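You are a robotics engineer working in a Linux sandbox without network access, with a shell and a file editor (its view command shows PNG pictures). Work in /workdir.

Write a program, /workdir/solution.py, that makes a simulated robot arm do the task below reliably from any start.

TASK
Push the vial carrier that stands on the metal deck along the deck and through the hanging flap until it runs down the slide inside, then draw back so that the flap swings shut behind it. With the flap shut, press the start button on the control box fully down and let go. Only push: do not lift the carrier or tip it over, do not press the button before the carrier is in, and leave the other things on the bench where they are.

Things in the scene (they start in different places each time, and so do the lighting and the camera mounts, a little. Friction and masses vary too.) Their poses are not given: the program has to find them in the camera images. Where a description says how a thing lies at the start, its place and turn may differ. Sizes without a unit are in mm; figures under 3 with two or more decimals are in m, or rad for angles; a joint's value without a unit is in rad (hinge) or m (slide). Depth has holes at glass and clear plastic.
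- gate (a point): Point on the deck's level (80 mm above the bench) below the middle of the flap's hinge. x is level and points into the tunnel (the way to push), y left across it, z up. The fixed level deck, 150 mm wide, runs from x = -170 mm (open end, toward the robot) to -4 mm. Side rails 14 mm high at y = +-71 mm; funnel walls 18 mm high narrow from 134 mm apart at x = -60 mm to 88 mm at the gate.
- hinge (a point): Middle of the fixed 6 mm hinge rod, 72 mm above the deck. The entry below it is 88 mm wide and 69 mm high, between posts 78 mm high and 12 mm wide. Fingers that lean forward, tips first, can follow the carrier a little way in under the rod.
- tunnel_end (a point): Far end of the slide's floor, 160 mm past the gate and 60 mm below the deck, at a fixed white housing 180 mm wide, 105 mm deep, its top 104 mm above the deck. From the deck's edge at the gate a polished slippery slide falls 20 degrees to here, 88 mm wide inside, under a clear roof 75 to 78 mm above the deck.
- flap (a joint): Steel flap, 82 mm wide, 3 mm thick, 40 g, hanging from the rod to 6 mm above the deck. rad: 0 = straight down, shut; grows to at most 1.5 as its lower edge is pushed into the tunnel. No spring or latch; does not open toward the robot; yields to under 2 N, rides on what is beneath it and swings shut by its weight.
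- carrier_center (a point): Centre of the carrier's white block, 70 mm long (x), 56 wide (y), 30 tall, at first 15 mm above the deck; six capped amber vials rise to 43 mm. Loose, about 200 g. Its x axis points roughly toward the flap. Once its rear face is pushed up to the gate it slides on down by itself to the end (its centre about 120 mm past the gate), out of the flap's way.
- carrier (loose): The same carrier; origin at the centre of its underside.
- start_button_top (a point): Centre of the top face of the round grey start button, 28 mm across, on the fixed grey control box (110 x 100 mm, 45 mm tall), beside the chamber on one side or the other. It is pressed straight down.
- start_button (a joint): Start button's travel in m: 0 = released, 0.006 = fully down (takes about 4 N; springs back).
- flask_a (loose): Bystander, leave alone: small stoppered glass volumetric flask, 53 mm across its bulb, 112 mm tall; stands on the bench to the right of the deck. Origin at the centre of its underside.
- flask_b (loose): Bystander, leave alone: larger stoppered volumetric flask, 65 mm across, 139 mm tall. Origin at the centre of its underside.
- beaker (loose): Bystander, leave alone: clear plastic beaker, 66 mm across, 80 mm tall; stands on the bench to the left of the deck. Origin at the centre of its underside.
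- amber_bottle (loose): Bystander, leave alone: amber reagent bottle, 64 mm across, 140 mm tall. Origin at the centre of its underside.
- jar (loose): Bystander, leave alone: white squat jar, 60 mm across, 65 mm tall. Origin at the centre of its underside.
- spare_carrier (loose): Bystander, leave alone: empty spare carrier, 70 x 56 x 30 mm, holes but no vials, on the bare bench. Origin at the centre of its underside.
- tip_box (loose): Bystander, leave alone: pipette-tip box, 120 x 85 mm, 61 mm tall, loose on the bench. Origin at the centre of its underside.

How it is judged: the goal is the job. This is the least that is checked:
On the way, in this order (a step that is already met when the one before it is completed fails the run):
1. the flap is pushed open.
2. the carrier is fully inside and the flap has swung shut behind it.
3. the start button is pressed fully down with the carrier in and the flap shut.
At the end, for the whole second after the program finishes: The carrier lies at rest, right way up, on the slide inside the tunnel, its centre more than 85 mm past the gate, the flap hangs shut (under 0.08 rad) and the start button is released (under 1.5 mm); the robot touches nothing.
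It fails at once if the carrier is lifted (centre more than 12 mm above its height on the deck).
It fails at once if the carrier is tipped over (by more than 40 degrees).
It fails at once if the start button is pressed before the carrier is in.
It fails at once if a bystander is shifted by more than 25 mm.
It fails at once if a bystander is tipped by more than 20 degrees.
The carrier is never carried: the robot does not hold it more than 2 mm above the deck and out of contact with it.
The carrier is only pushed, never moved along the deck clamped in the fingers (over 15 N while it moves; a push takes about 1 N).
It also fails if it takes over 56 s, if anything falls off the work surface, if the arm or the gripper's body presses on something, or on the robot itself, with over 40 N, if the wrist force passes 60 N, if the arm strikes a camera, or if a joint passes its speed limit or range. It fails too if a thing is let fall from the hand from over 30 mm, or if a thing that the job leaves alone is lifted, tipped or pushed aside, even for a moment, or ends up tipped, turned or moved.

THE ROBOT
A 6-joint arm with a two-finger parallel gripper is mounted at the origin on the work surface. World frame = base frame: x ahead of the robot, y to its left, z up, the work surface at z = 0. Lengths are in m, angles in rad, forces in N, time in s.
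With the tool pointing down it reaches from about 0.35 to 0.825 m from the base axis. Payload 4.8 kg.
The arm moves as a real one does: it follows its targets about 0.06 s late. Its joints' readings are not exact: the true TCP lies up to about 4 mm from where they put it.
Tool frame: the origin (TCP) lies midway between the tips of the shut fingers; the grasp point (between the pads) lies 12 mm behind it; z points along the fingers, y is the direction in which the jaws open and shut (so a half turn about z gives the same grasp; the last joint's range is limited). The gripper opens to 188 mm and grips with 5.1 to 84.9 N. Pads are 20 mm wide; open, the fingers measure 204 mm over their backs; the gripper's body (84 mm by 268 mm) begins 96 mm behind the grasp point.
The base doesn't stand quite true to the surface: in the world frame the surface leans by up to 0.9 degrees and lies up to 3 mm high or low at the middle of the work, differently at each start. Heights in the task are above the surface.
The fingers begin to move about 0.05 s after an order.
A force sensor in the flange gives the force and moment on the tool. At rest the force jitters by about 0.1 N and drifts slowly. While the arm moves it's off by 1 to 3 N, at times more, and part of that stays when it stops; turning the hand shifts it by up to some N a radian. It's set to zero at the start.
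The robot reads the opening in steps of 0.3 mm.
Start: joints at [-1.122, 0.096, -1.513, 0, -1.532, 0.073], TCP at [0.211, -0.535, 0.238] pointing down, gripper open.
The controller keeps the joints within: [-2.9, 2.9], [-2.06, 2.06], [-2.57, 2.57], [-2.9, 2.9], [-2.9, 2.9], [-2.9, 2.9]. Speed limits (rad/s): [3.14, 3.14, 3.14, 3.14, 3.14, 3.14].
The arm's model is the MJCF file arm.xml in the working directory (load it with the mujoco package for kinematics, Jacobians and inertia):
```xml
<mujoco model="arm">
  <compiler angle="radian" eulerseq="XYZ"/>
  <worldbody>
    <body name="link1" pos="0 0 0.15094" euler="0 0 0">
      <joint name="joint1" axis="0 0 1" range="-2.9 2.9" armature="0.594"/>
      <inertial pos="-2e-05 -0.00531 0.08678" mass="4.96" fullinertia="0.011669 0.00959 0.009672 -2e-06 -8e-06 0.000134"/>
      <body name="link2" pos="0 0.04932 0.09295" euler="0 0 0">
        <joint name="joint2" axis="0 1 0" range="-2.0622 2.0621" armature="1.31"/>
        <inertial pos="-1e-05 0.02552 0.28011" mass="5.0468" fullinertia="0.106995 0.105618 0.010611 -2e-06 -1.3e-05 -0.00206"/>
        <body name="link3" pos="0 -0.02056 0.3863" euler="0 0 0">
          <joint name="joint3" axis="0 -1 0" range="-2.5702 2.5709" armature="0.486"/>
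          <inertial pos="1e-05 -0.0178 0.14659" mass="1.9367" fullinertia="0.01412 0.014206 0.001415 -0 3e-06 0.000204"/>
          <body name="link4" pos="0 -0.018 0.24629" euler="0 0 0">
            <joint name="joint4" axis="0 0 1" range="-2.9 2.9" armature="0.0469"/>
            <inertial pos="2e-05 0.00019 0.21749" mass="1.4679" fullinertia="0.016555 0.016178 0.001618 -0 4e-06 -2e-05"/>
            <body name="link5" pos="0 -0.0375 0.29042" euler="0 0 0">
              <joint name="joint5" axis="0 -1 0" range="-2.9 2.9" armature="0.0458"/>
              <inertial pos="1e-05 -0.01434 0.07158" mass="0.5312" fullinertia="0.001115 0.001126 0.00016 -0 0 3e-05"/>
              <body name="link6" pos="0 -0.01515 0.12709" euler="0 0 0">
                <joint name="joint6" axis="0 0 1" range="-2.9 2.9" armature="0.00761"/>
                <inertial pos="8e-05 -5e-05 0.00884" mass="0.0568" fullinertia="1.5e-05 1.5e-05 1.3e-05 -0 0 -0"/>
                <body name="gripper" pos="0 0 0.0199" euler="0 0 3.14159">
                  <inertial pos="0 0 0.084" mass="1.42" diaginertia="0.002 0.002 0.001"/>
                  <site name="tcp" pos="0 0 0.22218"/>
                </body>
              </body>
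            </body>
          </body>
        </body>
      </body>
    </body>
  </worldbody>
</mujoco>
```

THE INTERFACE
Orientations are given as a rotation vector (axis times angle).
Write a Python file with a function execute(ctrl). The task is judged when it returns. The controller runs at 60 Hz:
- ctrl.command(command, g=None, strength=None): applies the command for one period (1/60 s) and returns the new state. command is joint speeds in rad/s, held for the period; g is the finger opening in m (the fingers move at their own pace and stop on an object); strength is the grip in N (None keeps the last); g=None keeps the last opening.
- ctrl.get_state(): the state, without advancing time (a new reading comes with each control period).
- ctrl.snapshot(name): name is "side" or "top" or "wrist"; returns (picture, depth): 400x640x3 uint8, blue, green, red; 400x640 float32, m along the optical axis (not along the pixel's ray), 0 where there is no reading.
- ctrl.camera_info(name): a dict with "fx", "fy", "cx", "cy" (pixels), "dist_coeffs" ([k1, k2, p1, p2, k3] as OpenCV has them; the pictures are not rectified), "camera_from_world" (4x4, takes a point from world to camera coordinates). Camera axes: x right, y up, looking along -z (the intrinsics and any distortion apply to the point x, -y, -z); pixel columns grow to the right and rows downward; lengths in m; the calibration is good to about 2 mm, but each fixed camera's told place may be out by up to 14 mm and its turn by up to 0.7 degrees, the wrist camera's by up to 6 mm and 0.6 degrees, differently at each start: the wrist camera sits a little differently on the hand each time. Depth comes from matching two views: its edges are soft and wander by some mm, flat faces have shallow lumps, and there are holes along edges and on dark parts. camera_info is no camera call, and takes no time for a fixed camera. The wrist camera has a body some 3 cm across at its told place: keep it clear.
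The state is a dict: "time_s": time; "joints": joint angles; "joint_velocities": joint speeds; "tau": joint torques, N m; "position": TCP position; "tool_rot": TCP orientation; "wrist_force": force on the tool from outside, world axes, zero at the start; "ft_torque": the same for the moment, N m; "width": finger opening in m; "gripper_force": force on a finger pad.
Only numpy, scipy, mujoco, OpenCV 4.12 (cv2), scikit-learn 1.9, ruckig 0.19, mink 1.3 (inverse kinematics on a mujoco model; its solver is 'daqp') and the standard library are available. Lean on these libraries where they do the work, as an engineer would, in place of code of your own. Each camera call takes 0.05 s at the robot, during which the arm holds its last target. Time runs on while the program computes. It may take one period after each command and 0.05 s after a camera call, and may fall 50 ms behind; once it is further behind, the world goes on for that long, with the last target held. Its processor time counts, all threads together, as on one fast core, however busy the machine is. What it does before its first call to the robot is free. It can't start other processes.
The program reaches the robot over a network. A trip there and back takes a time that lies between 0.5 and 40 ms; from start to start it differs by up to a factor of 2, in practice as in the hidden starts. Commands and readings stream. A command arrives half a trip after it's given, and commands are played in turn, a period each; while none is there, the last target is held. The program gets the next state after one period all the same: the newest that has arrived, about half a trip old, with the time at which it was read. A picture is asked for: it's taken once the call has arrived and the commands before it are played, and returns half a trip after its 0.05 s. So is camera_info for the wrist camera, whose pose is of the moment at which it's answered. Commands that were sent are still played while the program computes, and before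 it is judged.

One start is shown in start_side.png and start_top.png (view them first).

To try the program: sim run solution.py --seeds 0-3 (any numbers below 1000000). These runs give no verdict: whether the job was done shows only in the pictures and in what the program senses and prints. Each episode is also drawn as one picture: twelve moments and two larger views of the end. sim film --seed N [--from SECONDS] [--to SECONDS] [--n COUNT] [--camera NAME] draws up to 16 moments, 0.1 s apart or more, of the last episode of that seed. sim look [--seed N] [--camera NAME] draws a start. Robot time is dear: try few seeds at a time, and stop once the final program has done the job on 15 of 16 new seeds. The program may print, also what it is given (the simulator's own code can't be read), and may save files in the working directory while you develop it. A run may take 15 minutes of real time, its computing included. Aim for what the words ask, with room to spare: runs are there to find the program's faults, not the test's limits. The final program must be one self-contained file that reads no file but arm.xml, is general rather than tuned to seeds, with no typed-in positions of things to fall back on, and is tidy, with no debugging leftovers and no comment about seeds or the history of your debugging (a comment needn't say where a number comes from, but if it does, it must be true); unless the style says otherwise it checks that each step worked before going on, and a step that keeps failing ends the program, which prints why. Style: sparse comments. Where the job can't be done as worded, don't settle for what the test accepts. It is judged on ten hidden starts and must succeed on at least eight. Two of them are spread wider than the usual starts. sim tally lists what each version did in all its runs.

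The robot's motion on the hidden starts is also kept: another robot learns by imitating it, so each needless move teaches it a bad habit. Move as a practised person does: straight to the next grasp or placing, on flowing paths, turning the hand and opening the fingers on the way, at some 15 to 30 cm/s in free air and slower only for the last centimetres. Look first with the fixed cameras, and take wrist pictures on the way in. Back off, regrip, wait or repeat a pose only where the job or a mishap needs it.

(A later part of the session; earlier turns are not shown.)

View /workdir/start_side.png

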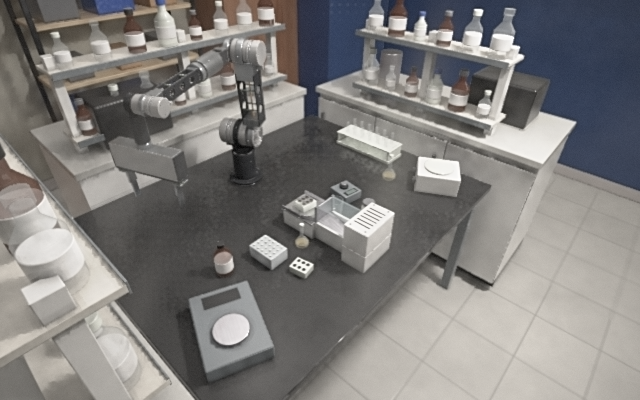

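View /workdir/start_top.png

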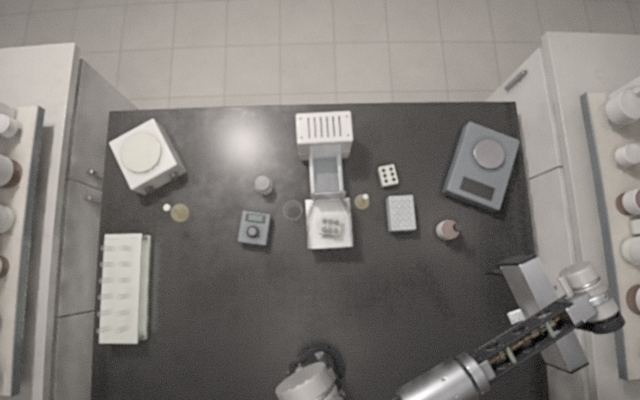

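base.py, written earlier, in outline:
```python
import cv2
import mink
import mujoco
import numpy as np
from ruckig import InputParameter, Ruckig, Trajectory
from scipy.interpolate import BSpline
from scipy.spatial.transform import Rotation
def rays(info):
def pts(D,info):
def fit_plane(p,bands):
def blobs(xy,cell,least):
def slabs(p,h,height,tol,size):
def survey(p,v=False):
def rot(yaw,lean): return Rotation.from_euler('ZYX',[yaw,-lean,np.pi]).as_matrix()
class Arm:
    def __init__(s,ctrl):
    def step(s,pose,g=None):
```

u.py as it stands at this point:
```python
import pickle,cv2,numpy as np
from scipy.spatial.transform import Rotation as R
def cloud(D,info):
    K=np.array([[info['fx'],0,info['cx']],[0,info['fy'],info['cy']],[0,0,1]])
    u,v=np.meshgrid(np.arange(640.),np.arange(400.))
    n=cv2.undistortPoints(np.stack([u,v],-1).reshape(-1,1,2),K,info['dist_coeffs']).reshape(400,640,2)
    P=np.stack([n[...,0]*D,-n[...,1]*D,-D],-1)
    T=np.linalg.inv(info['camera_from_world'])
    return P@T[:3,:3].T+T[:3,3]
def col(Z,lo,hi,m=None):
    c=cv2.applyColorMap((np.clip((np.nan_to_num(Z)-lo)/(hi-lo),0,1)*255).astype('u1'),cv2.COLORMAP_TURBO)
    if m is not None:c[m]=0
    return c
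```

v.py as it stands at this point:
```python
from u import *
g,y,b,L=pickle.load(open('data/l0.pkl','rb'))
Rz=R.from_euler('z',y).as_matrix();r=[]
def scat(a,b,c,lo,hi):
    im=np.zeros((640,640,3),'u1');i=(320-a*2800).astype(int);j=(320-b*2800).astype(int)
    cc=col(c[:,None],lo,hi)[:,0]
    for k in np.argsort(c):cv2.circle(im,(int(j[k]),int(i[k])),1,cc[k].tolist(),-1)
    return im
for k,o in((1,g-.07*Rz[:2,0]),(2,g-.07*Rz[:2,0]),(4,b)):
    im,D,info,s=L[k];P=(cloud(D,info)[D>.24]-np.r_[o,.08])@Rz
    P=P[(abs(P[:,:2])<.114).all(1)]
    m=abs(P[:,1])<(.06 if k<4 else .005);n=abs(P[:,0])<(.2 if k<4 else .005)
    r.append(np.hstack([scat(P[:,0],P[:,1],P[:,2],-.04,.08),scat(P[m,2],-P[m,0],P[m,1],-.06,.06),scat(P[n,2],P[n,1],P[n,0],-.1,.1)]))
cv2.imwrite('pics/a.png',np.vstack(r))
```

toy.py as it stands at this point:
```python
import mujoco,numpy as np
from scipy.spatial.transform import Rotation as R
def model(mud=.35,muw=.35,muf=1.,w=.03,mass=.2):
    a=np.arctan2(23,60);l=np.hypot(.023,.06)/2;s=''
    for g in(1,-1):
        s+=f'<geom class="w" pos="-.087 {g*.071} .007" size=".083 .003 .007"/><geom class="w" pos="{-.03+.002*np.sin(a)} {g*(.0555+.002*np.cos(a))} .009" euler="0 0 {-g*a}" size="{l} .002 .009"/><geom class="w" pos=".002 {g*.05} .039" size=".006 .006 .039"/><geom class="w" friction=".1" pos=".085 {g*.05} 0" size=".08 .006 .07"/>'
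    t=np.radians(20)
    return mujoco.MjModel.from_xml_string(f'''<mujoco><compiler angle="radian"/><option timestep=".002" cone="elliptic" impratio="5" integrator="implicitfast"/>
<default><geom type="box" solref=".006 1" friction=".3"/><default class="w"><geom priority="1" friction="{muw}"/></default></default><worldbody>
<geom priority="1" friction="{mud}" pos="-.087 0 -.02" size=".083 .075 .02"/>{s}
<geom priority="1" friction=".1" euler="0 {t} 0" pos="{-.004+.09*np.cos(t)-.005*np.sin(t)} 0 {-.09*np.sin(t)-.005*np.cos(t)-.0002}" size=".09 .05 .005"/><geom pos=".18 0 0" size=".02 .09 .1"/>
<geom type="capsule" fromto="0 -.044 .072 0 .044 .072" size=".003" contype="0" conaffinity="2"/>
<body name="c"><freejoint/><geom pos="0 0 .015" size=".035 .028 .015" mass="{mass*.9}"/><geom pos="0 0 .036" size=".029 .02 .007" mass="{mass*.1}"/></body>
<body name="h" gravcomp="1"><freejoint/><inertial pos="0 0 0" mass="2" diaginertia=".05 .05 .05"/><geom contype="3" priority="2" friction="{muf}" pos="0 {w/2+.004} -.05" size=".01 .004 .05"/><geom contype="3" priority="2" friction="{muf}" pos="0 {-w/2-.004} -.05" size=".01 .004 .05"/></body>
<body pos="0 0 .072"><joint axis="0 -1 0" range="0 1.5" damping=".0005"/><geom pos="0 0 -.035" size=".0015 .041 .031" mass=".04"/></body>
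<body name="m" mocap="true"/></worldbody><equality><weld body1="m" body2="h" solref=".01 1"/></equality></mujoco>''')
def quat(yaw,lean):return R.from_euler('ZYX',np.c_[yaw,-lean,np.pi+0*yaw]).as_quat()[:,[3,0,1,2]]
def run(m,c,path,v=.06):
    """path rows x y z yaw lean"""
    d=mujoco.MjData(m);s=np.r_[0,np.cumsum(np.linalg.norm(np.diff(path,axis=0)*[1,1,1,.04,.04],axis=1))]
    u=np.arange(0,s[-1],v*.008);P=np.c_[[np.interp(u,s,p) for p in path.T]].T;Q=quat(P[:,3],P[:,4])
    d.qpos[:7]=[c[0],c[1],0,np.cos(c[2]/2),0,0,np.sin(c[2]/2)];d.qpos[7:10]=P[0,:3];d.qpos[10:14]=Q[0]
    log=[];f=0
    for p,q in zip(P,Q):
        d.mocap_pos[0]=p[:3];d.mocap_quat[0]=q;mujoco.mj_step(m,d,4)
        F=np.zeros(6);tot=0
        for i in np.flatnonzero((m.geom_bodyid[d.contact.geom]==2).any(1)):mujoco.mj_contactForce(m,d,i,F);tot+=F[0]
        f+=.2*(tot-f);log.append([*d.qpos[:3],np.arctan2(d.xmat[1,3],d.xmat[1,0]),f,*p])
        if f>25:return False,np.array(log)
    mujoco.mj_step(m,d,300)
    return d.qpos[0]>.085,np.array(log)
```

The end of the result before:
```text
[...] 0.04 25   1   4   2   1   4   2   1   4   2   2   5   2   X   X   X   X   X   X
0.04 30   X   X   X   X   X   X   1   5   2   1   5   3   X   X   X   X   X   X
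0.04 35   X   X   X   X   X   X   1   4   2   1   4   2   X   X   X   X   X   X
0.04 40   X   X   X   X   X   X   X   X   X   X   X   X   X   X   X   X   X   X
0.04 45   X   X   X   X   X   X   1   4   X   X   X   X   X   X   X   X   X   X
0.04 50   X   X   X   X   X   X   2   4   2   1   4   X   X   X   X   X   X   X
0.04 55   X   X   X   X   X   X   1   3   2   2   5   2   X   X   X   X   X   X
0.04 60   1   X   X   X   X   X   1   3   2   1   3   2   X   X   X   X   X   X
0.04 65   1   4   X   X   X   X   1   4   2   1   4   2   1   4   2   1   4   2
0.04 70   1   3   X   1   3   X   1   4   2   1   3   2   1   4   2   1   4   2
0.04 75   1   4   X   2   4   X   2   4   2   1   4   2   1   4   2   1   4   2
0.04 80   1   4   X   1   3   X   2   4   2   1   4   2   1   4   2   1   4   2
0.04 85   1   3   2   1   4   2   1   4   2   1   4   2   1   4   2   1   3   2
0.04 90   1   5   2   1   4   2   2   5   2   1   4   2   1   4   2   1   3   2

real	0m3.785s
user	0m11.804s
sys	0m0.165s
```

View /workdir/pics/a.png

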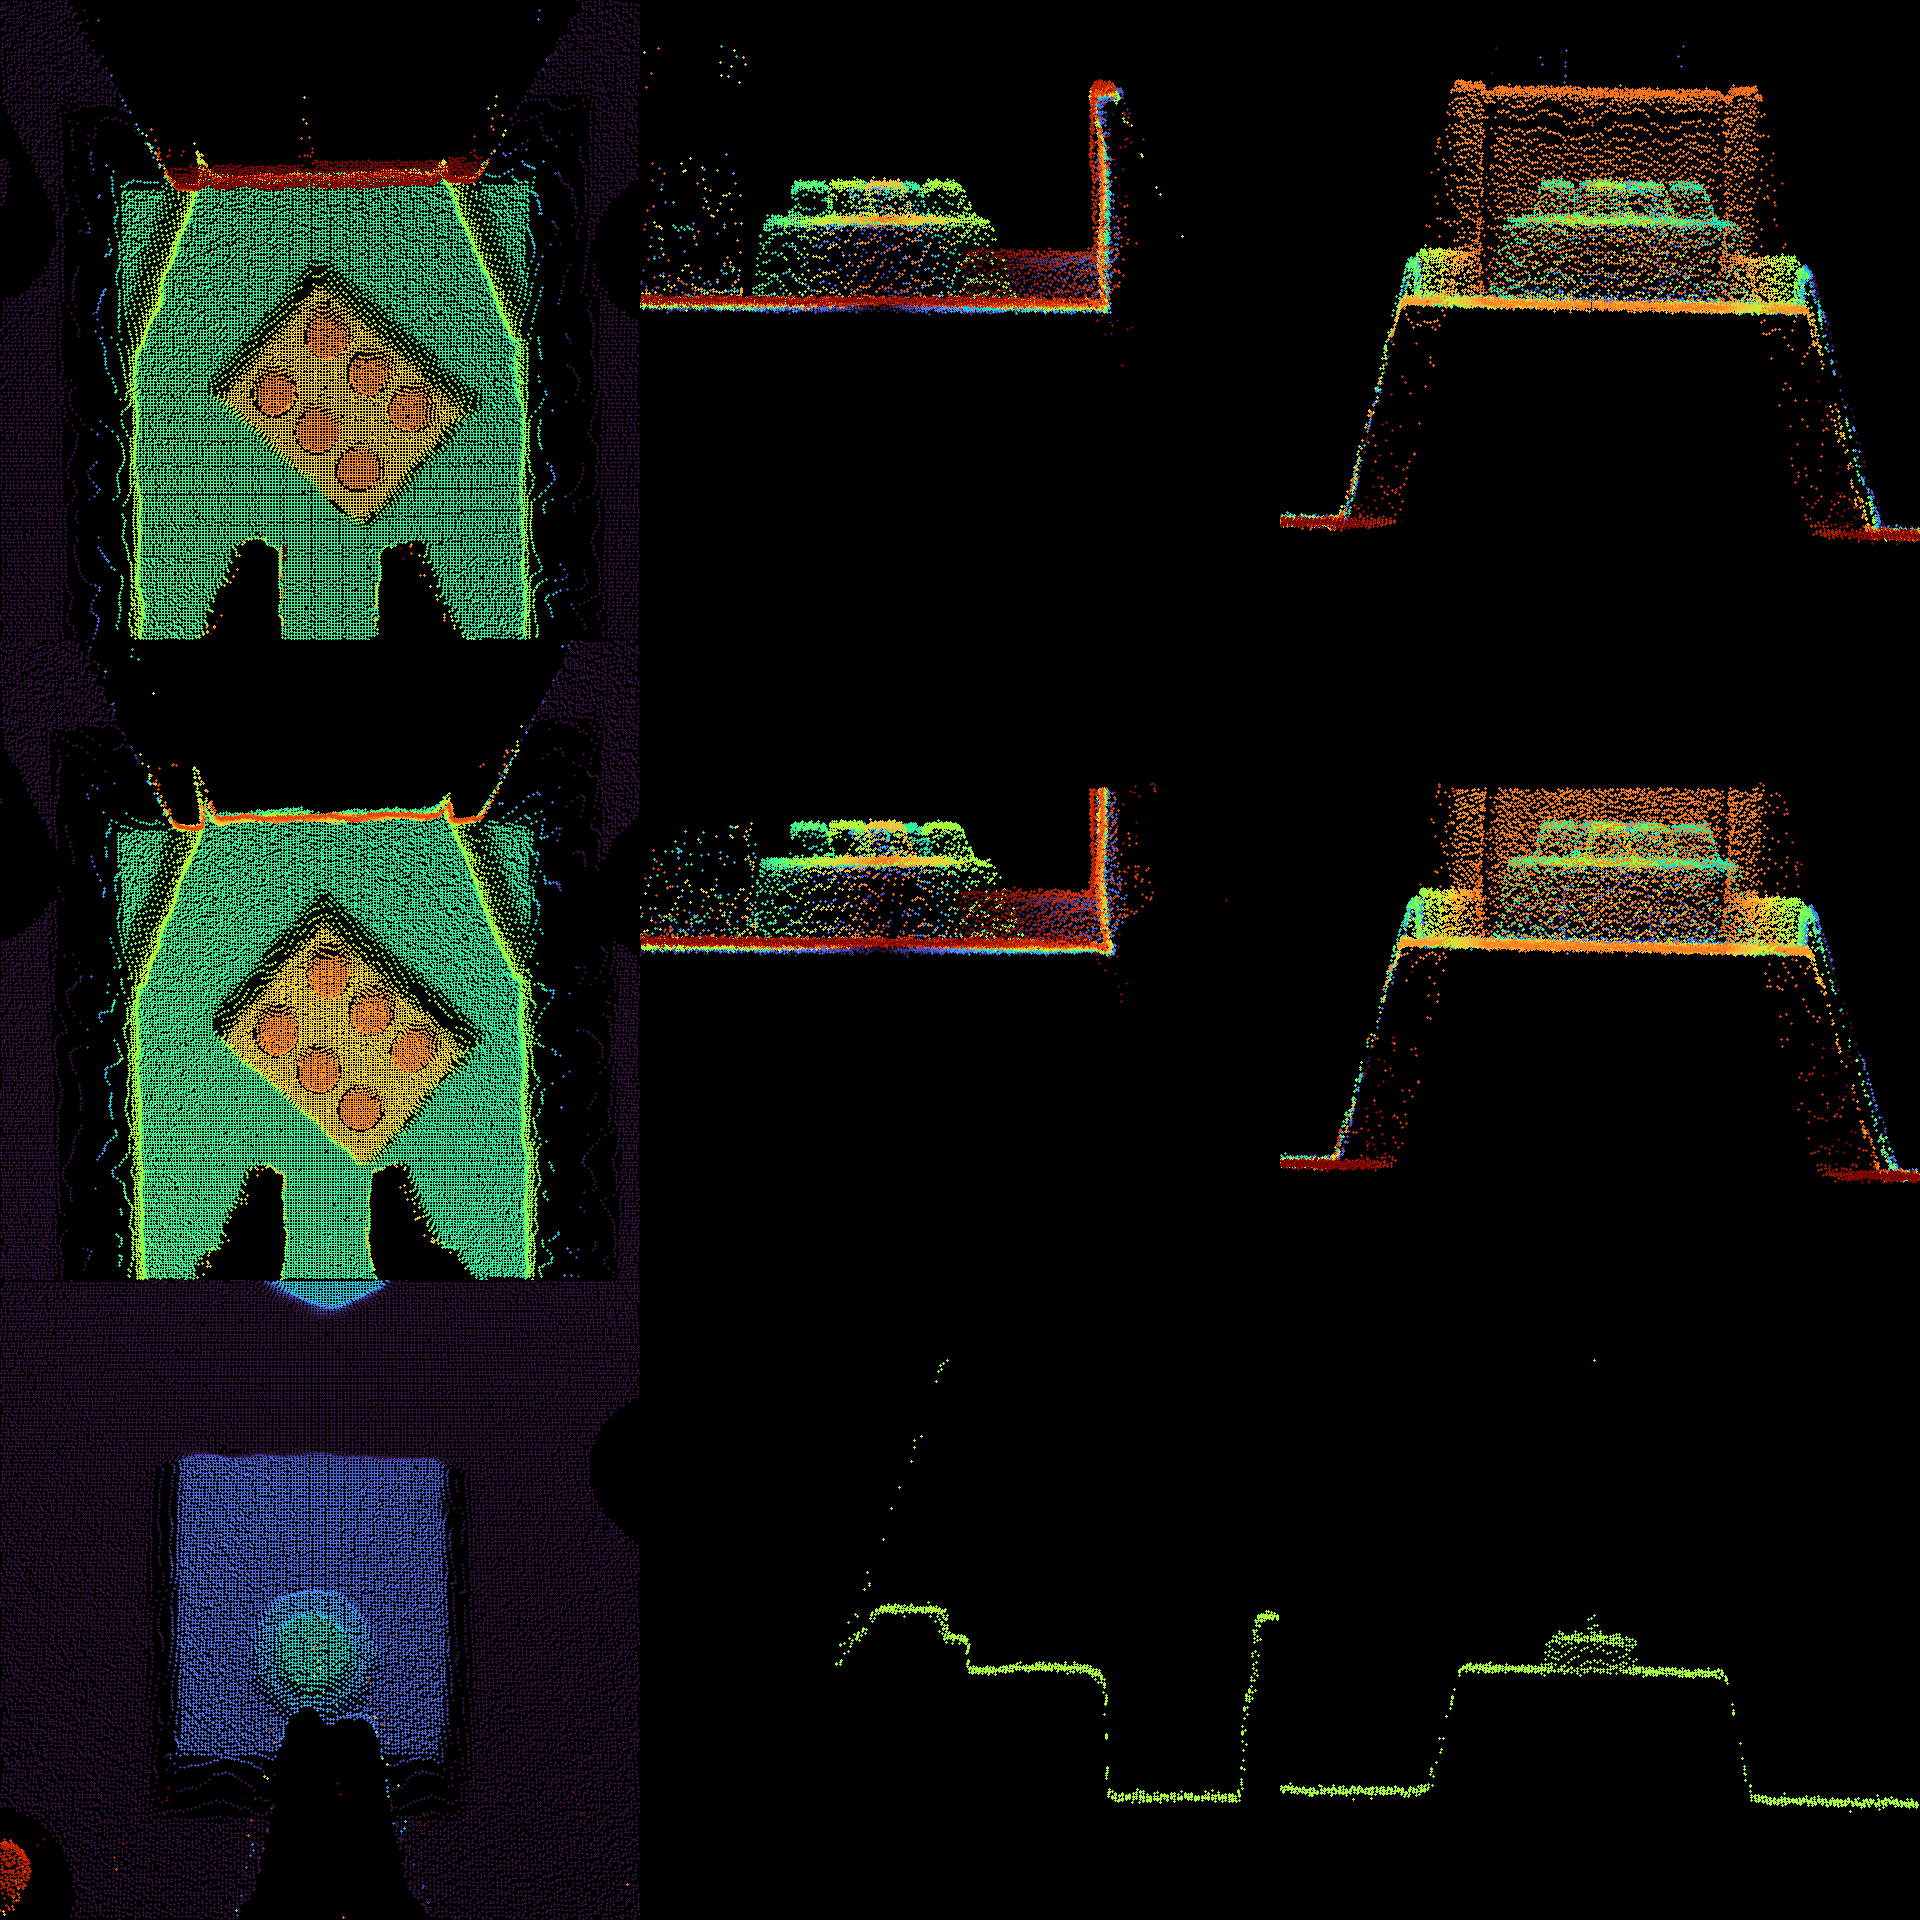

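```bash
cd /workdir; cat > v.py <<'E'
from base import *
import pickle
for i in range(12):
    d=pickle.load(open(f'data/s{i}.pkl','rb'));p=pts(d['top'][0][1],d['top_i'])
    if i==8:continue
    g,y,b=survey(p);q=(p-np.r_[g,0])@Rotation.from_euler('z',y).as_matrix()
    q=q[(abs(q[:,0]+.095)<.08)&(abs(q[:,1])<.065)];q=q[q[:,2]>np.median(q[:,2])+.023]
    c,s,a=cv2.minAreaRect((q[:,:2]*1e3).astype('f4'));print(i,np.round(c),np.round(s),round((a+(90 if s[0]<s[1] else 0)+90)%180-90))
E
python v.py
cat > t2.py <<'E'
from toy import *
import toy,sys
from multiprocessing import Pool
def plan(c,P):
    rad,t,k,mar,th0,ky,ease,kl,amax,w0,w1=P
    x,y,th=c;th=(th+np.pi/2)%np.pi-np.pi/2
    if abs(th)+ky*y*np.sign(th)<th0:a,d,h,w=th,.035,.028,w0
    else:a,d,h,w=th-np.sign(th)*np.pi/2,.028,.035,w1
    rows=[];ds=.002;C=np.array([[d,h],[d,-h],[-d,h],[-d,-h]])
    while 1:
        n=np.array([np.cos(a),np.sin(a)]);l=np.array([-n[1],n[0]])
        p=np.array([x,y])-(d+.009)*n
        if not rows:rows.append([*(p-.012*n),.014,a,.3])
        rows.append([*p,.014,a,np.interp(p[0],[-.1,-.03],[.3,.62])])
        if p[0]>.004 or len(rows)>200:break
        u=np.clip((a+np.clip(k*y,-amax,amax))/ease,-1,1)
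        x,y=np.array([x,y])+ds*(n+(t*u-np.clip(kl*y,-.4,.4)*(1-abs(u)))*l);a-=u*ds/rad
        K=C[:,:1]*n+C[:,1:]*l;room=np.interp(x+K[:,0],[-.06,0],[.067,.044])-mar
        lo,hi=(-room-K[:,1]).max(),(room-K[:,1]).min()
        y=np.clip(y,lo,hi) if lo<hi else (lo+hi)/2
    return np.array(rows),w
def sample(r,th=None):
    while 1:
        c=np.array([r.uniform(-.12,-.07),r.uniform(-.02,.02),np.radians(r.uniform(0,90) if th is None else th+r.uniform(0,10))])
        return c,(r.uniform(.2,.55),r.uniform(.2,.6),r.uniform(.6,1.2)),r.normal(size=5)*[.0015,.0015,.025,.001,.001]
def job(A):
    (c,mu,e),P=A;p,w=plan(c+e[:3],P);p[:,:2]+=e[3:];ok,l=run(model(*mu,w),c,p)
    i=np.argmin(abs(l[:,0]+.015));a=abs((l[i,3]+np.pi/4)%(np.pi/2)-np.pi/4)
    return ok,l[:,4].max(),a
P0=np.array([.05,.6,10,.002,.75,5,.15,10,.2,.028,.04]);S=np.array([.012,.2,5,.002,.08,3,.04,8,.08,.003,.004])
if __name__=='__main__':
  r=np.random.default_rng(0)
  with Pool(4) as Q:
    def rep(P):
        print(P.round(4).tolist())
        for th in range(0,90,10):
            o=np.array(Q.map(job,[(sample(r,th),P) for _ in range(60)]));print(th,o.mean(0).round(2),o.max(0).round(2),flush=True)
    rep(P0)
    for it in range(12):
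        Ps=P0+S*r.normal(size=(32,len(S)));Ps[:,[0,6]]=np.maximum(Ps[:,[0,6]],[.015,.06]);Ps[:,8]=abs(Ps[:,8]);ss=[sample(r) for _ in range(30)]+[sample(r,r.uniform(25,50)) for _ in range(50)]
        o=np.array(Q.map(job,[(s,P) for P in Ps for s in ss])).reshape(32,-1,3)
        J=((1-o[...,0])+o[...,1]/25+2*o[...,2]**2).mean(1);e=Ps[np.argsort(J)[:7]];P0=e.mean(0);S=.6*S+.45*e.std(0);print(it,J.min(),J.mean(),flush=True)
    rep(P0);print(S.round(4))
E
time python t2.py
```

```text
0 [-87.  -5.] [66. 52.] 46
1 [-111.   -2.] [70. 54.] 1
2 [-100.   -2.] [70. 52.] 9
3 [-101.   11.] [56. 73.] -17
4 [-103.   -5.] [51. 65.] -12
5 [-116.   -4.] [52. 66.] -11
6 [-85.   6.] [54. 70.] -9
7 [-88.  -3.] [53. 67.] -6
9 [-95. -16.] [54. 71.] -18
10 [-99.   0.] [69. 51.] 77
11 [-104.    4.] [71. 53.] 39
[0.05, 0.6, 10.0, 0.002, 0.75, 5.0, 0.15, 10.0, 0.2, 0.028, 0.04]
0 [1.   2.44 0.02] [1.   5.62 0.09]
10 [1.   2.14 0.04] [1.   4.76 0.13]
20 [0.92 9.55 0.09] [  1.   224.95   0.52]
30 [ 0.68 42.74  0.26] [  1.   245.3    0.69]
40 [  0.33 101.84   0.47] [  1.   239.53   0.78]
50 [ 0.55 60.26  0.27] [  1.   229.16   0.68]
60 [ 0.87 12.12  0.09] [  1.   219.14   0.48]
70 [0.98 2.72 0.04] [ 1.   27.63  0.18]
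80 [1.   2.16 0.02] [1.   5.71 0.08]
0 2.4395654416215207 3.2434304682955735
1 1.6481044883862688 2.504093029738102
2 0.8595691901766356 1.8207052283301073
3 0.9873740368428973 1.6317359464282106
4 1.0018865572339053 1.6330286938668417
5 0.5648770039821412 1.0831215637347045
6 0.5939426873171565 0.9818909539774442
7 0.5145541488957875 0.901040665180038
8 0.6875137814344268 1.1122428599083998
9 0.5199045007769859 0.8083569253290257
10 0.4496589630386743 0.5584924190241313
11 0.5295485614976915 0.7170824042919262
[0.0332, 0.4688, 8.4677, 0.0009, 0.7877, -11.3447, 0.1096, 30.3188, 0.1581, 0.0185, 0.0311]
0 [1.   2.41 0.  ] [1.   4.82 0.02]
10 [1.   2.53 0.01] [1.   5.63 0.03]
20 [1.   2.15 0.01] [1.   4.33 0.04]
30 [0.88 5.93 0.06] [ 1.   43.31  0.62]
40 [ 0.73 11.96  0.14] [ 1.   41.09  0.65]
50 [0.83 8.28 0.08] [ 1.   86.52  0.6 ]
60 [0.97 8.04 0.02] [  1.   207.24   0.48]
70 [0.98 2.61 0.01] [ 1.   27.19  0.03]
80 [1.   2.31 0.  ] [1.   7.4  0.03]
[6.20000e-03 9.67000e-02 4.89710e+00 1.30000e-03 3.18000e-02 1.38530e+00
 2.60000e-02 1.10636e+01 7.93000e-02 8.00000e-04 3.10000e-03]

real	5m37.594s
user	21m46.218s
sys	0m2.331s
```

```bash
cd /workdir; cat > viz.py <<'E'
import cv2,numpy as np
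def draw(l,p,w,txt):
    out=[]
    for k in np.linspace(0,len(l)-1,7).astype(int):
        im=np.full((260,200,3),255,'u1');f=lambda P:np.c_[100-P[:,1]*1200,50-P[:,0]*1200].astype(np.int32)
        for s in(1,-1):cv2.polylines(im,[f(np.array([[-.17,.068*s],[-.06,.067*s],[0,.044*s],[.05,.044*s]]))],0,(0,0,0))
        a=l[k,3];M=np.array([[np.cos(a),np.sin(a)],[-np.sin(a),np.cos(a)]])
        cv2.polylines(im,[f(l[k,:2]+np.array([[1,1],[1,-1],[-1,-1],[-1,1]])*[.035,.028]@M)],1,(255,0,0))
        a=p[np.argmin(np.linalg.norm(p[:,:2]-l[k,5:7],axis=1)),3];M=np.array([[np.cos(a),np.sin(a)],[-np.sin(a),np.cos(a)]])
        for s in(1,-1):cv2.fillPoly(im,[f(l[k,5:7]+(np.array([[1,1],[1,-1],[-1,-1],[-1,1]])*[.009,.004]+[0,s*(w/2+.004)])@M)],(0,0,255))
        cv2.polylines(im,[f(p)],0,(0,150,0));out.append(im)
    im=np.hstack(out);cv2.putText(im,txt,(5,15),0,.5,(0,0,0));return im
E
cat > t3.py <<'E'
from t2 import *
from viz import *
P=[0.0332, 0.4688, 8.4677, 0.0009, 0.7877, -11.3447, 0.1096, 30.3188, 0.1581, 0.0185, 0.0311]
r=np.random.default_rng(1);o=[]
while len(o)<7:
    c,mu,e=sample(r,r.uniform(30,55));p,w=plan(c,P);ok,l=run(model(*mu,w),c,p)
    if not ok:o.append(draw(l,p,w,str(c.round(3))+str(np.round(mu,2))))
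cv2.imwrite('pics/a.png',np.vstack(o))
E
python t3.py
```

View /workdir/pics/a.png

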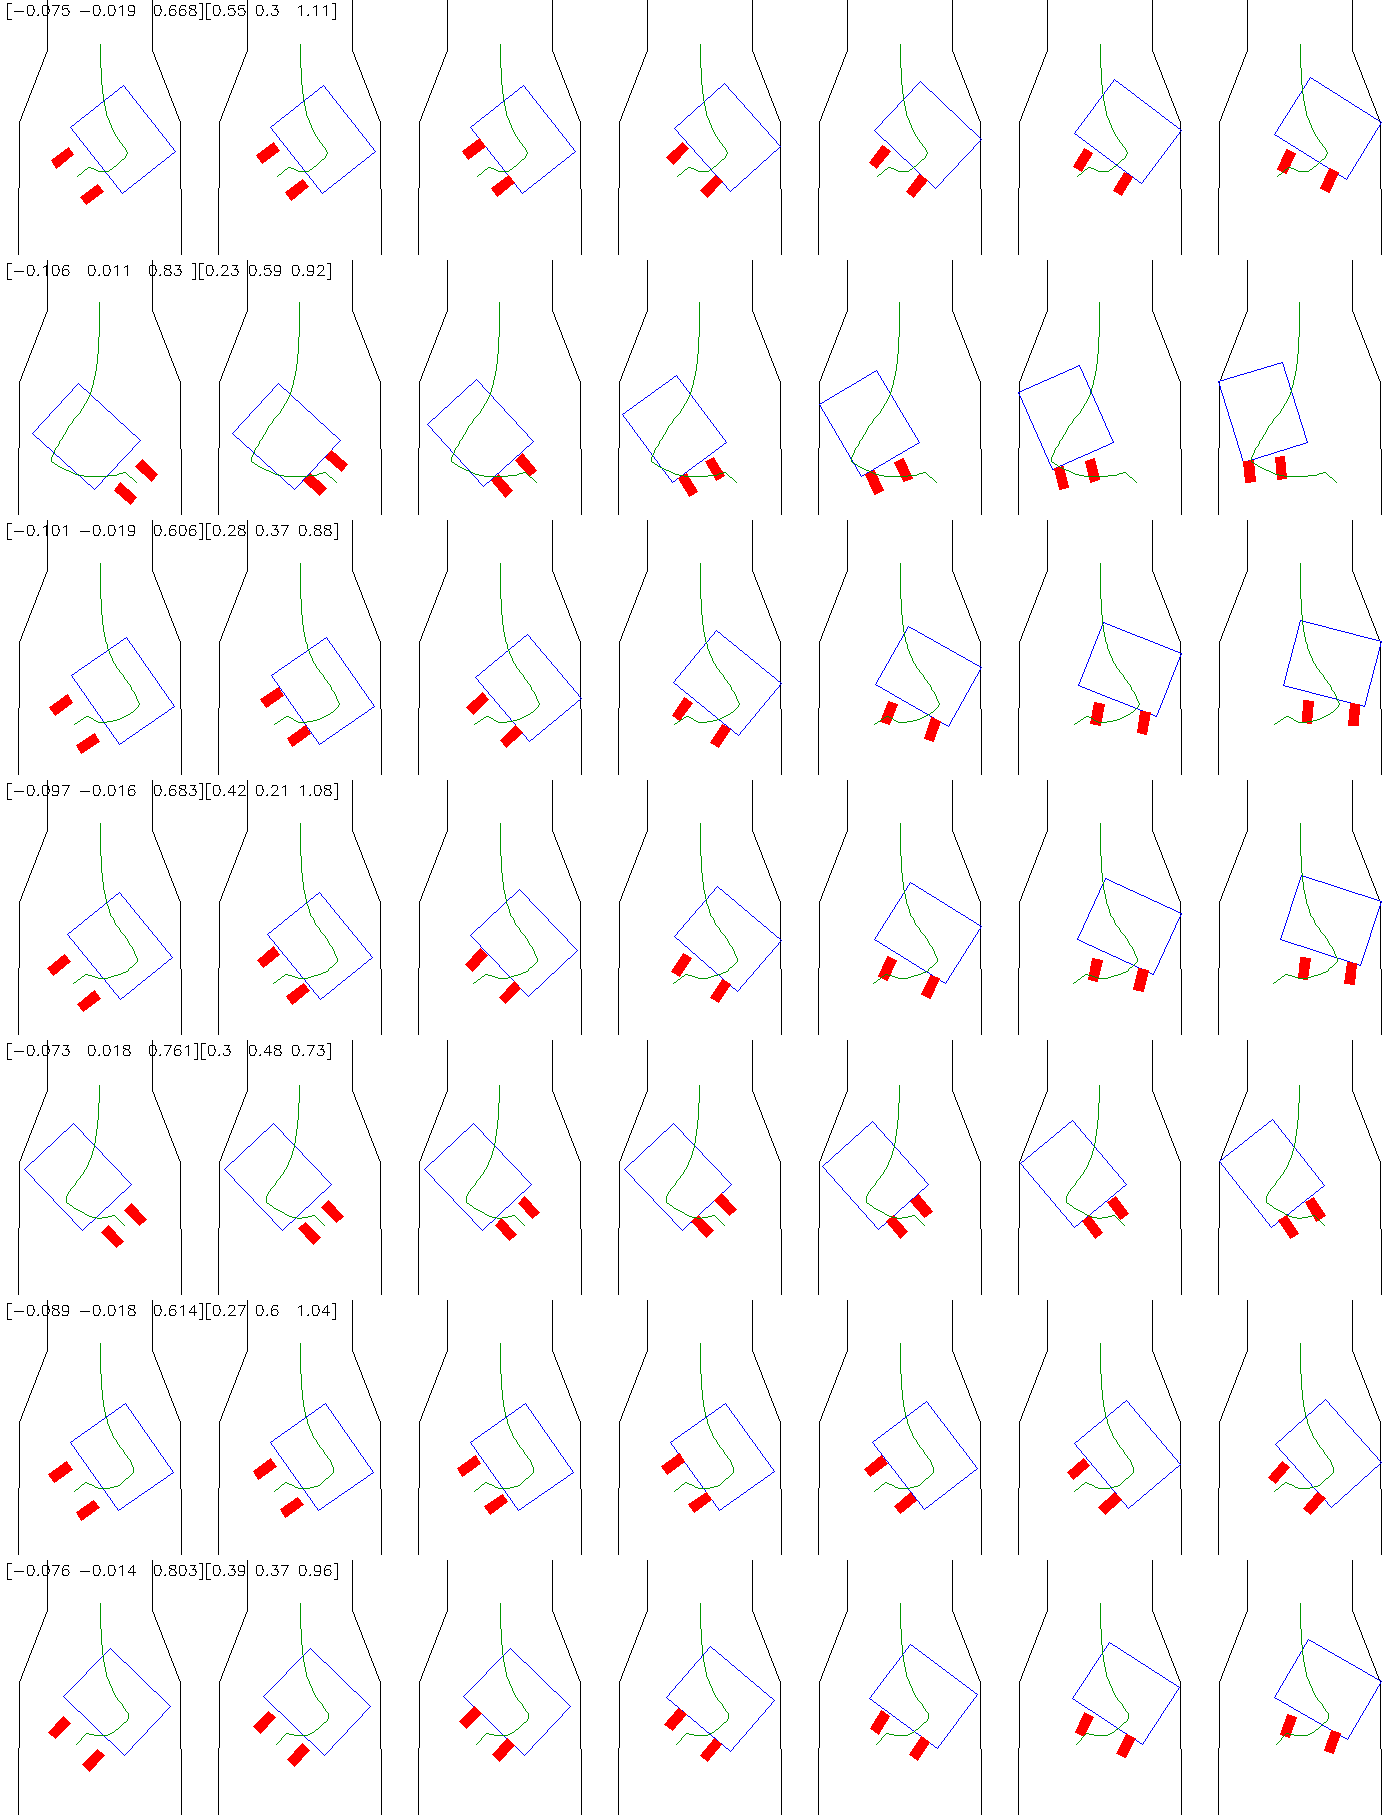

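```bash
cd /workdir; sed -i 's/size=".083 .003 .007"/size=".083 .0043 .007"/' toy.py
sed -i 's/^P0=np.array(\[[^]]*\])/P0=np.array([.036,.45,8,.001,.78,-8,.14,25,.15,.022,.034])/; s/r.uniform(-.12,-.07)/r.uniform(-.12,-.075)/; s/;S=np.array(/;S=.8*np.array(/; s/range(12)/range(10)/' t2.py; time python t2.py
```

```text
[0.036, 0.45, 8.0, 0.001, 0.78, -8.0, 0.14, 25.0, 0.15, 0.022, 0.034]
0 [1.   2.41 0.01] [1.   6.78 0.02]
10 [1.   2.18 0.01] [1.   4.69 0.03]
20 [0.97 6.39 0.03] [  1.   226.93   0.52]
30 [ 0.9  20.    0.08] [  1.   227.45   0.63]
40 [0.97 3.54 0.07] [ 1.   32.37  0.72]
50 [ 0.73 41.72  0.17] [  1.   222.96   0.68]
60 [0.95 7.64 0.03] [  1.   221.68   0.48]
70 [1.   2.3  0.01] [1.   5.27 0.04]
80 [1.   2.24 0.  ] [1.   6.43 0.03]
0 0.21482169742606433 1.097633468961153
1 0.27633288964966746 0.5104233200225473
2 0.12378628127271393 0.31008806170287473
3 0.21128348590240287 0.4938620617168711
4 0.2538996783550457 0.5281874023508131
5 0.10895843028651445 0.2564321309664783
6 0.2262696972305383 0.3536858574136171
7 0.16109261134166447 0.26224559853141016
8 0.17489201695719 0.26839986126080007
9 0.10900066992880841 0.21979676332978548
[0.0333, 0.4886, 13.0795, 0.0024, 0.7962, -14.0184, 0.0922, 38.8175, 0.1379, 0.017, 0.0328]
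0 [1.   2.71 0.  ] [1.   5.51 0.01]
10 [1.  2.4 0. ] [1.   4.62 0.03]
20 [1.  2.7 0. ] [1.   6.39 0.04]
30 [0.98 3.37 0.02] [ 1.   34.61  0.64]
40 [0.95 3.95 0.05] [ 1.   33.29  0.76]
50 [0.98 3.11 0.02] [ 1.   28.39  0.54]
60 [0.97 6.81 0.01] [  1.   222.55   0.45]
70 [0.98 2.66 0.  ] [1.000e+00 3.442e+01 2.000e-02]
80 [1.   2.47 0.  ] [1.   6.38 0.01]
[2.9000e-03 7.8300e-02 3.4651e+00 7.0000e-04 2.4300e-02 1.2367e+00
 3.6300e-02 5.7195e+00 2.3500e-02 1.2000e-03 1.7000e-03]

real	5m45.447s
user	22m33.299s
sys	0m2.213s
```

```bash
cd /workdir; cat > t3.py <<'E'
from t2 import *
from viz import *
P=[0.0333, 0.4886, 13.0795, 0.0024, 0.7962, -14.0184, 0.0922, 38.8175, 0.1379, 0.017, 0.0328]
r=np.random.default_rng(1);o=[]
while len(o)<7:
    c,mu,e=sample(r,r.uniform(30,70));p,w=plan(c,P);ok,l=run(model(*mu,w),c,p)
    if not ok:o.append(draw(l,p,w,str(c.round(3))+str(np.round(mu,2))))
cv2.imwrite('pics/a.png',np.vstack(o))
E
python t3.py
```

View /workdir/pics/a.png

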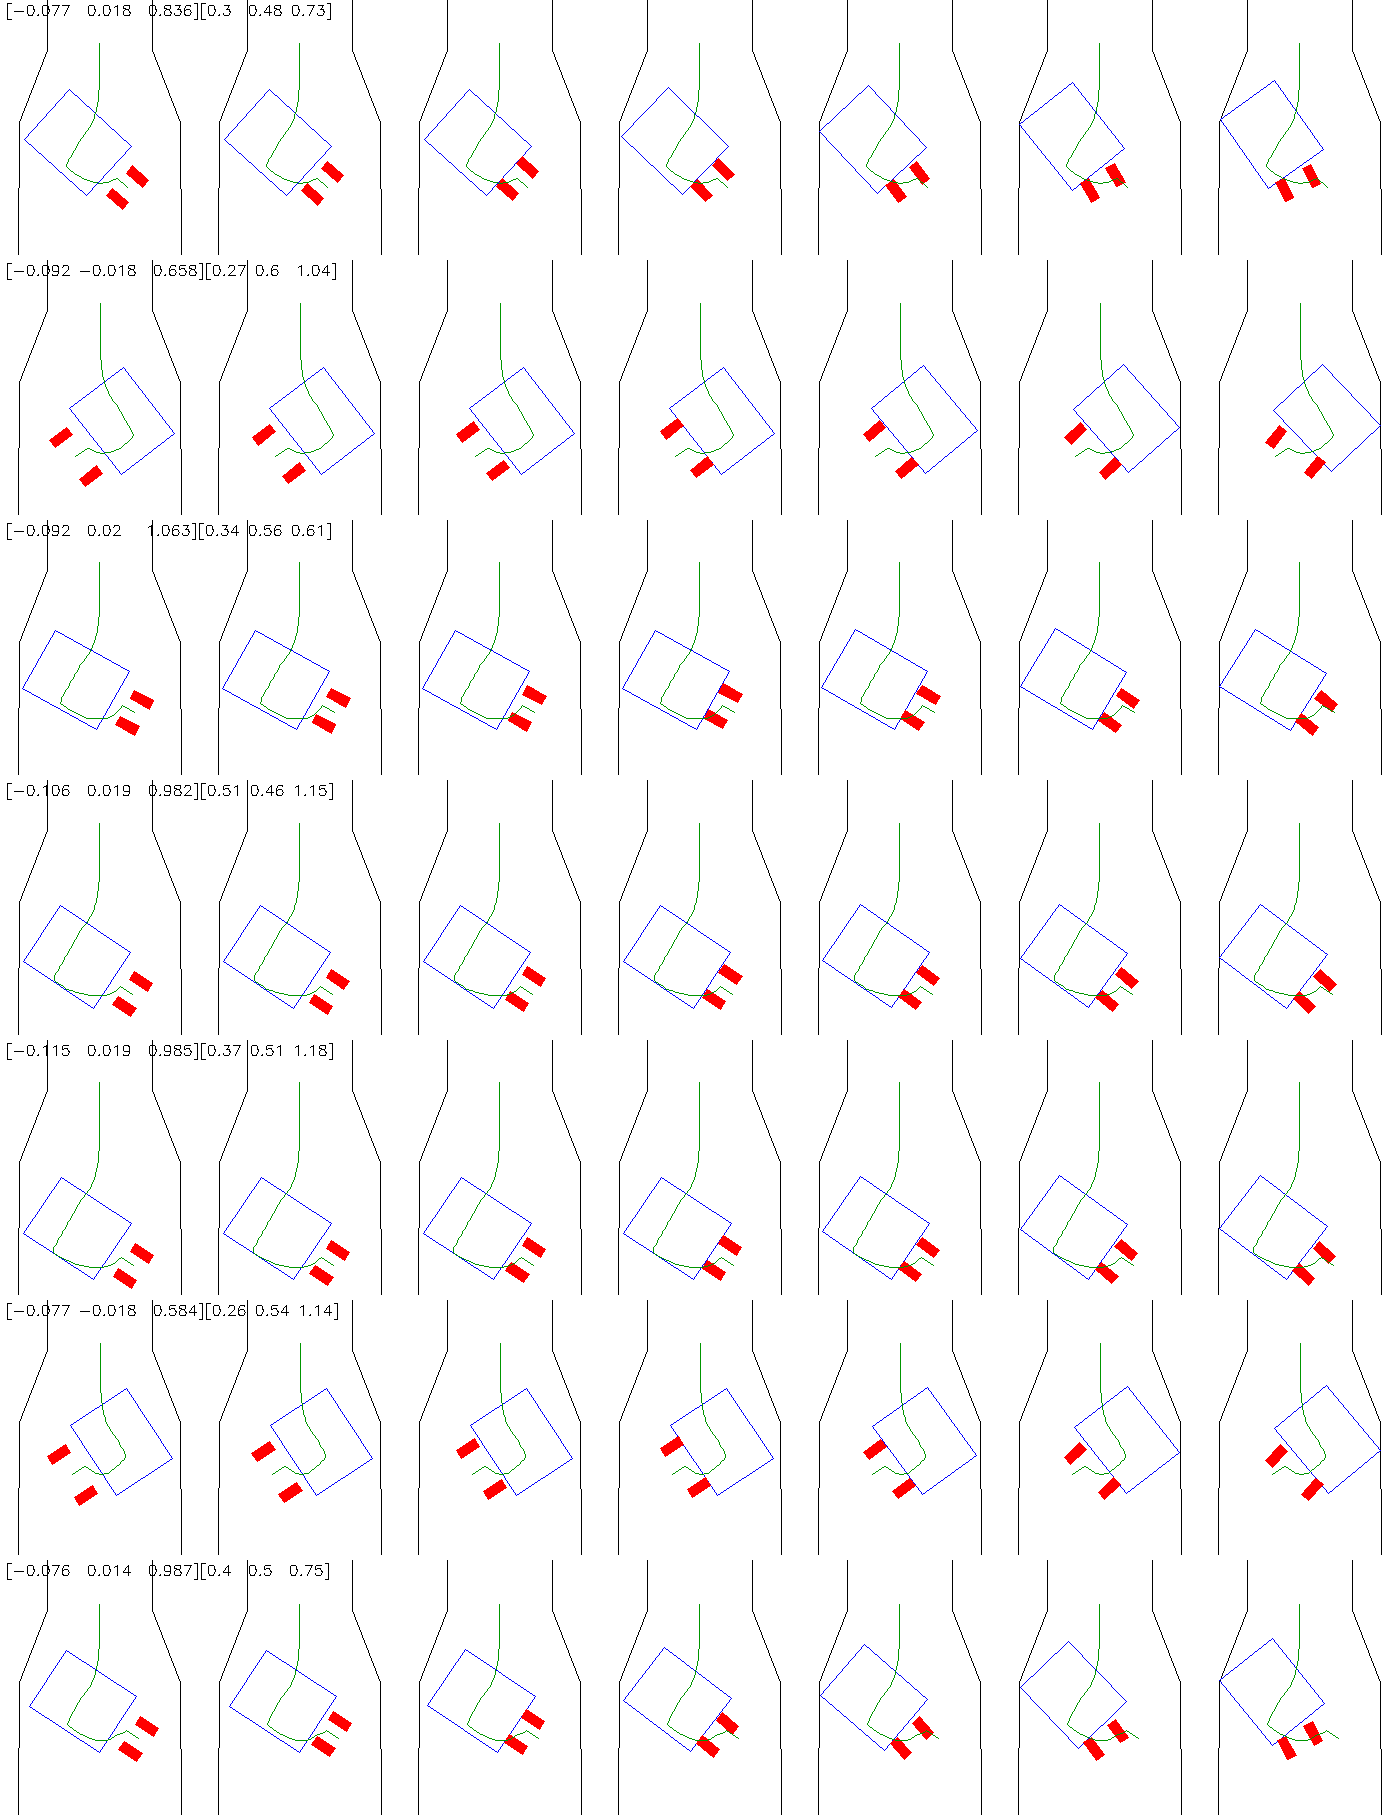

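```bash
cd /workdir; cat > v.py <<'E'
from u import *
from base import fit_plane
O=[]
for i in range(12):
    d=pickle.load(open(f'data/s{i}.pkl','rb'))
    im,D=d['wrist'][0];P=cloud(D,d['wrist_i'])[D>0];s=d['s']
    Q=(P-s['position'])@R.from_rotvec(s['tool_rot']).as_matrix()
    q=Q[(abs(Q[:,2]+.03)<.018)&(abs(Q[:,1])<.12)&(abs(Q[:,0])<.03)]
    a,b=np.median(q[q[:,1]>0,1]),np.median(q[q[:,1]<0,1])
    k=Q[(abs(Q[:,2]+.085)<.01)&(abs(abs(Q[:,1])-.1)<.02)&(abs(Q[:,0])<.03)]
    bd=Q[(abs(Q[:,1])<.03)&(Q[:,2]<-.14)]
    c=fit_plane(P[(abs(P[:,2])<.03)&(np.linalg.norm(P[:,:2]-s['position'][:2],axis=1)<.1)],(.01,.004))
    T=cloud(d['top'][0][1],d['top_i'])[d['top'][0][1]>0];T=T[(T[:,1]>.45)&(T[:,1]<.72)&(T[:,0]>.1)&(T[:,0]<.48)&(T[:,2]>.04)]
    O.append(np.array([np.percentile(q[:,0],95),np.percentile(k[:,0],95),np.median(bd[:,0]),(a+b)/2,a-b,c@[*s['position'][:2],1],np.percentile(T[:,1],3),T[:,2].max()])*1e3)
np.set_printoptions(suppress=True);print(np.round(O,1),np.mean(O,0).round(1))
E
python v.py
```

```text
[[  6.8  13.3  22.5   0.8 188.3   2.9 601.1 104.9]
 [  7.7  14.   23.2  -4.8 189.    6.6 616.5  93.2]
 [ 14.4  20.7  29.6   0.7 188.9  -8.5 601.1 113. ]
 [  6.   12.3  21.2  -0.  188.4  -5.3 600.9 102.3]
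 [ 11.4  18.   27.   -1.  188.5   5.2 604.9  80.2]
 [ 10.1  16.6  25.9  -0.8 189.3  -5.6 589.9  84.8]
 [  9.7  16.   25.4   0.7 188.8  10.8 593.9  90.7]
 [  8.6  15.   24.1  -2.7 188.6   5.2 592.6  94.4]
 [  9.9  16.5  25.6  -2.4 189.3  -4.8 596.2  88.2]
 [ 10.   16.3  24.9   1.6 189.2   7.9 606.1  86.9]
 [  6.8  13.   22.1  -4.7 188.6   0.9 600.1 102.2]
 [  5.8  11.9  21.2   1.  187.9   0.5 600.2  76.8]] [  8.9  15.3  24.4  -1.  188.7   1.3 600.3  93.1]
```

```bash
cd /workdir; cat > v.py <<'E'
from u import *
O=[]
for i in range(12):
  d=pickle.load(open(f'data/s{i}.pkl','rb'));o=[]
  for im,D in d['wrist']:
    P=cloud(D,d['wrist_i'])[D>0];s=d['s']
    Q=(P-s['position'])@R.from_rotvec(s['tool_rot']).as_matrix()
    bd=Q[(abs(Q[:,1])<.05)&(Q[:,2]<-.1)];bd=bd[abs(bd[:,0]-np.median(bd[:,0]))<.001]
    q=Q[(abs(Q[:,2]+.02)<.04)&(abs(Q[:,1])<.12)&(abs(Q[:,0])<.03)];t=[]
    for a in(q[q[:,1]>0],q[q[:,1]<0]):t.append(np.percentile(a[abs(a[:,1]-np.median(a[:,1]))<.0015,2],98))
    o+=[np.percentile(bd[:,2],99),np.mean(t)]
  O.append(np.array(o)*1e3)
np.set_printoptions(suppress=True);print(np.round(O,1),np.mean(O,0).round(1))
E
python v.py
```

```text
[[-128.1   -6.9 -128.    -6.8]
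 [-127.1   -5.6 -127.1   -5.6]
 [-124.2   -2.9 -124.2   -3. ]
 [-125.4   -4.4 -125.5   -4.4]
 [-122.3   -1.  -122.2   -0.9]
 [-128.7   -7.5 -128.8   -7.7]
 [-130.6   -8.3 -130.6   -9. ]
 [-127.5   -6.3 -127.5   -6.5]
 [-127.7   -5.9 -127.7   -5.8]
 [-127.8   -6.2 -127.9   -6. ]
 [-123.5   -2.1 -123.5   -2.7]
 [-124.7   -3.6 -124.6   -3.7]] [-126.5   -5.1 -126.5   -5.2]
```

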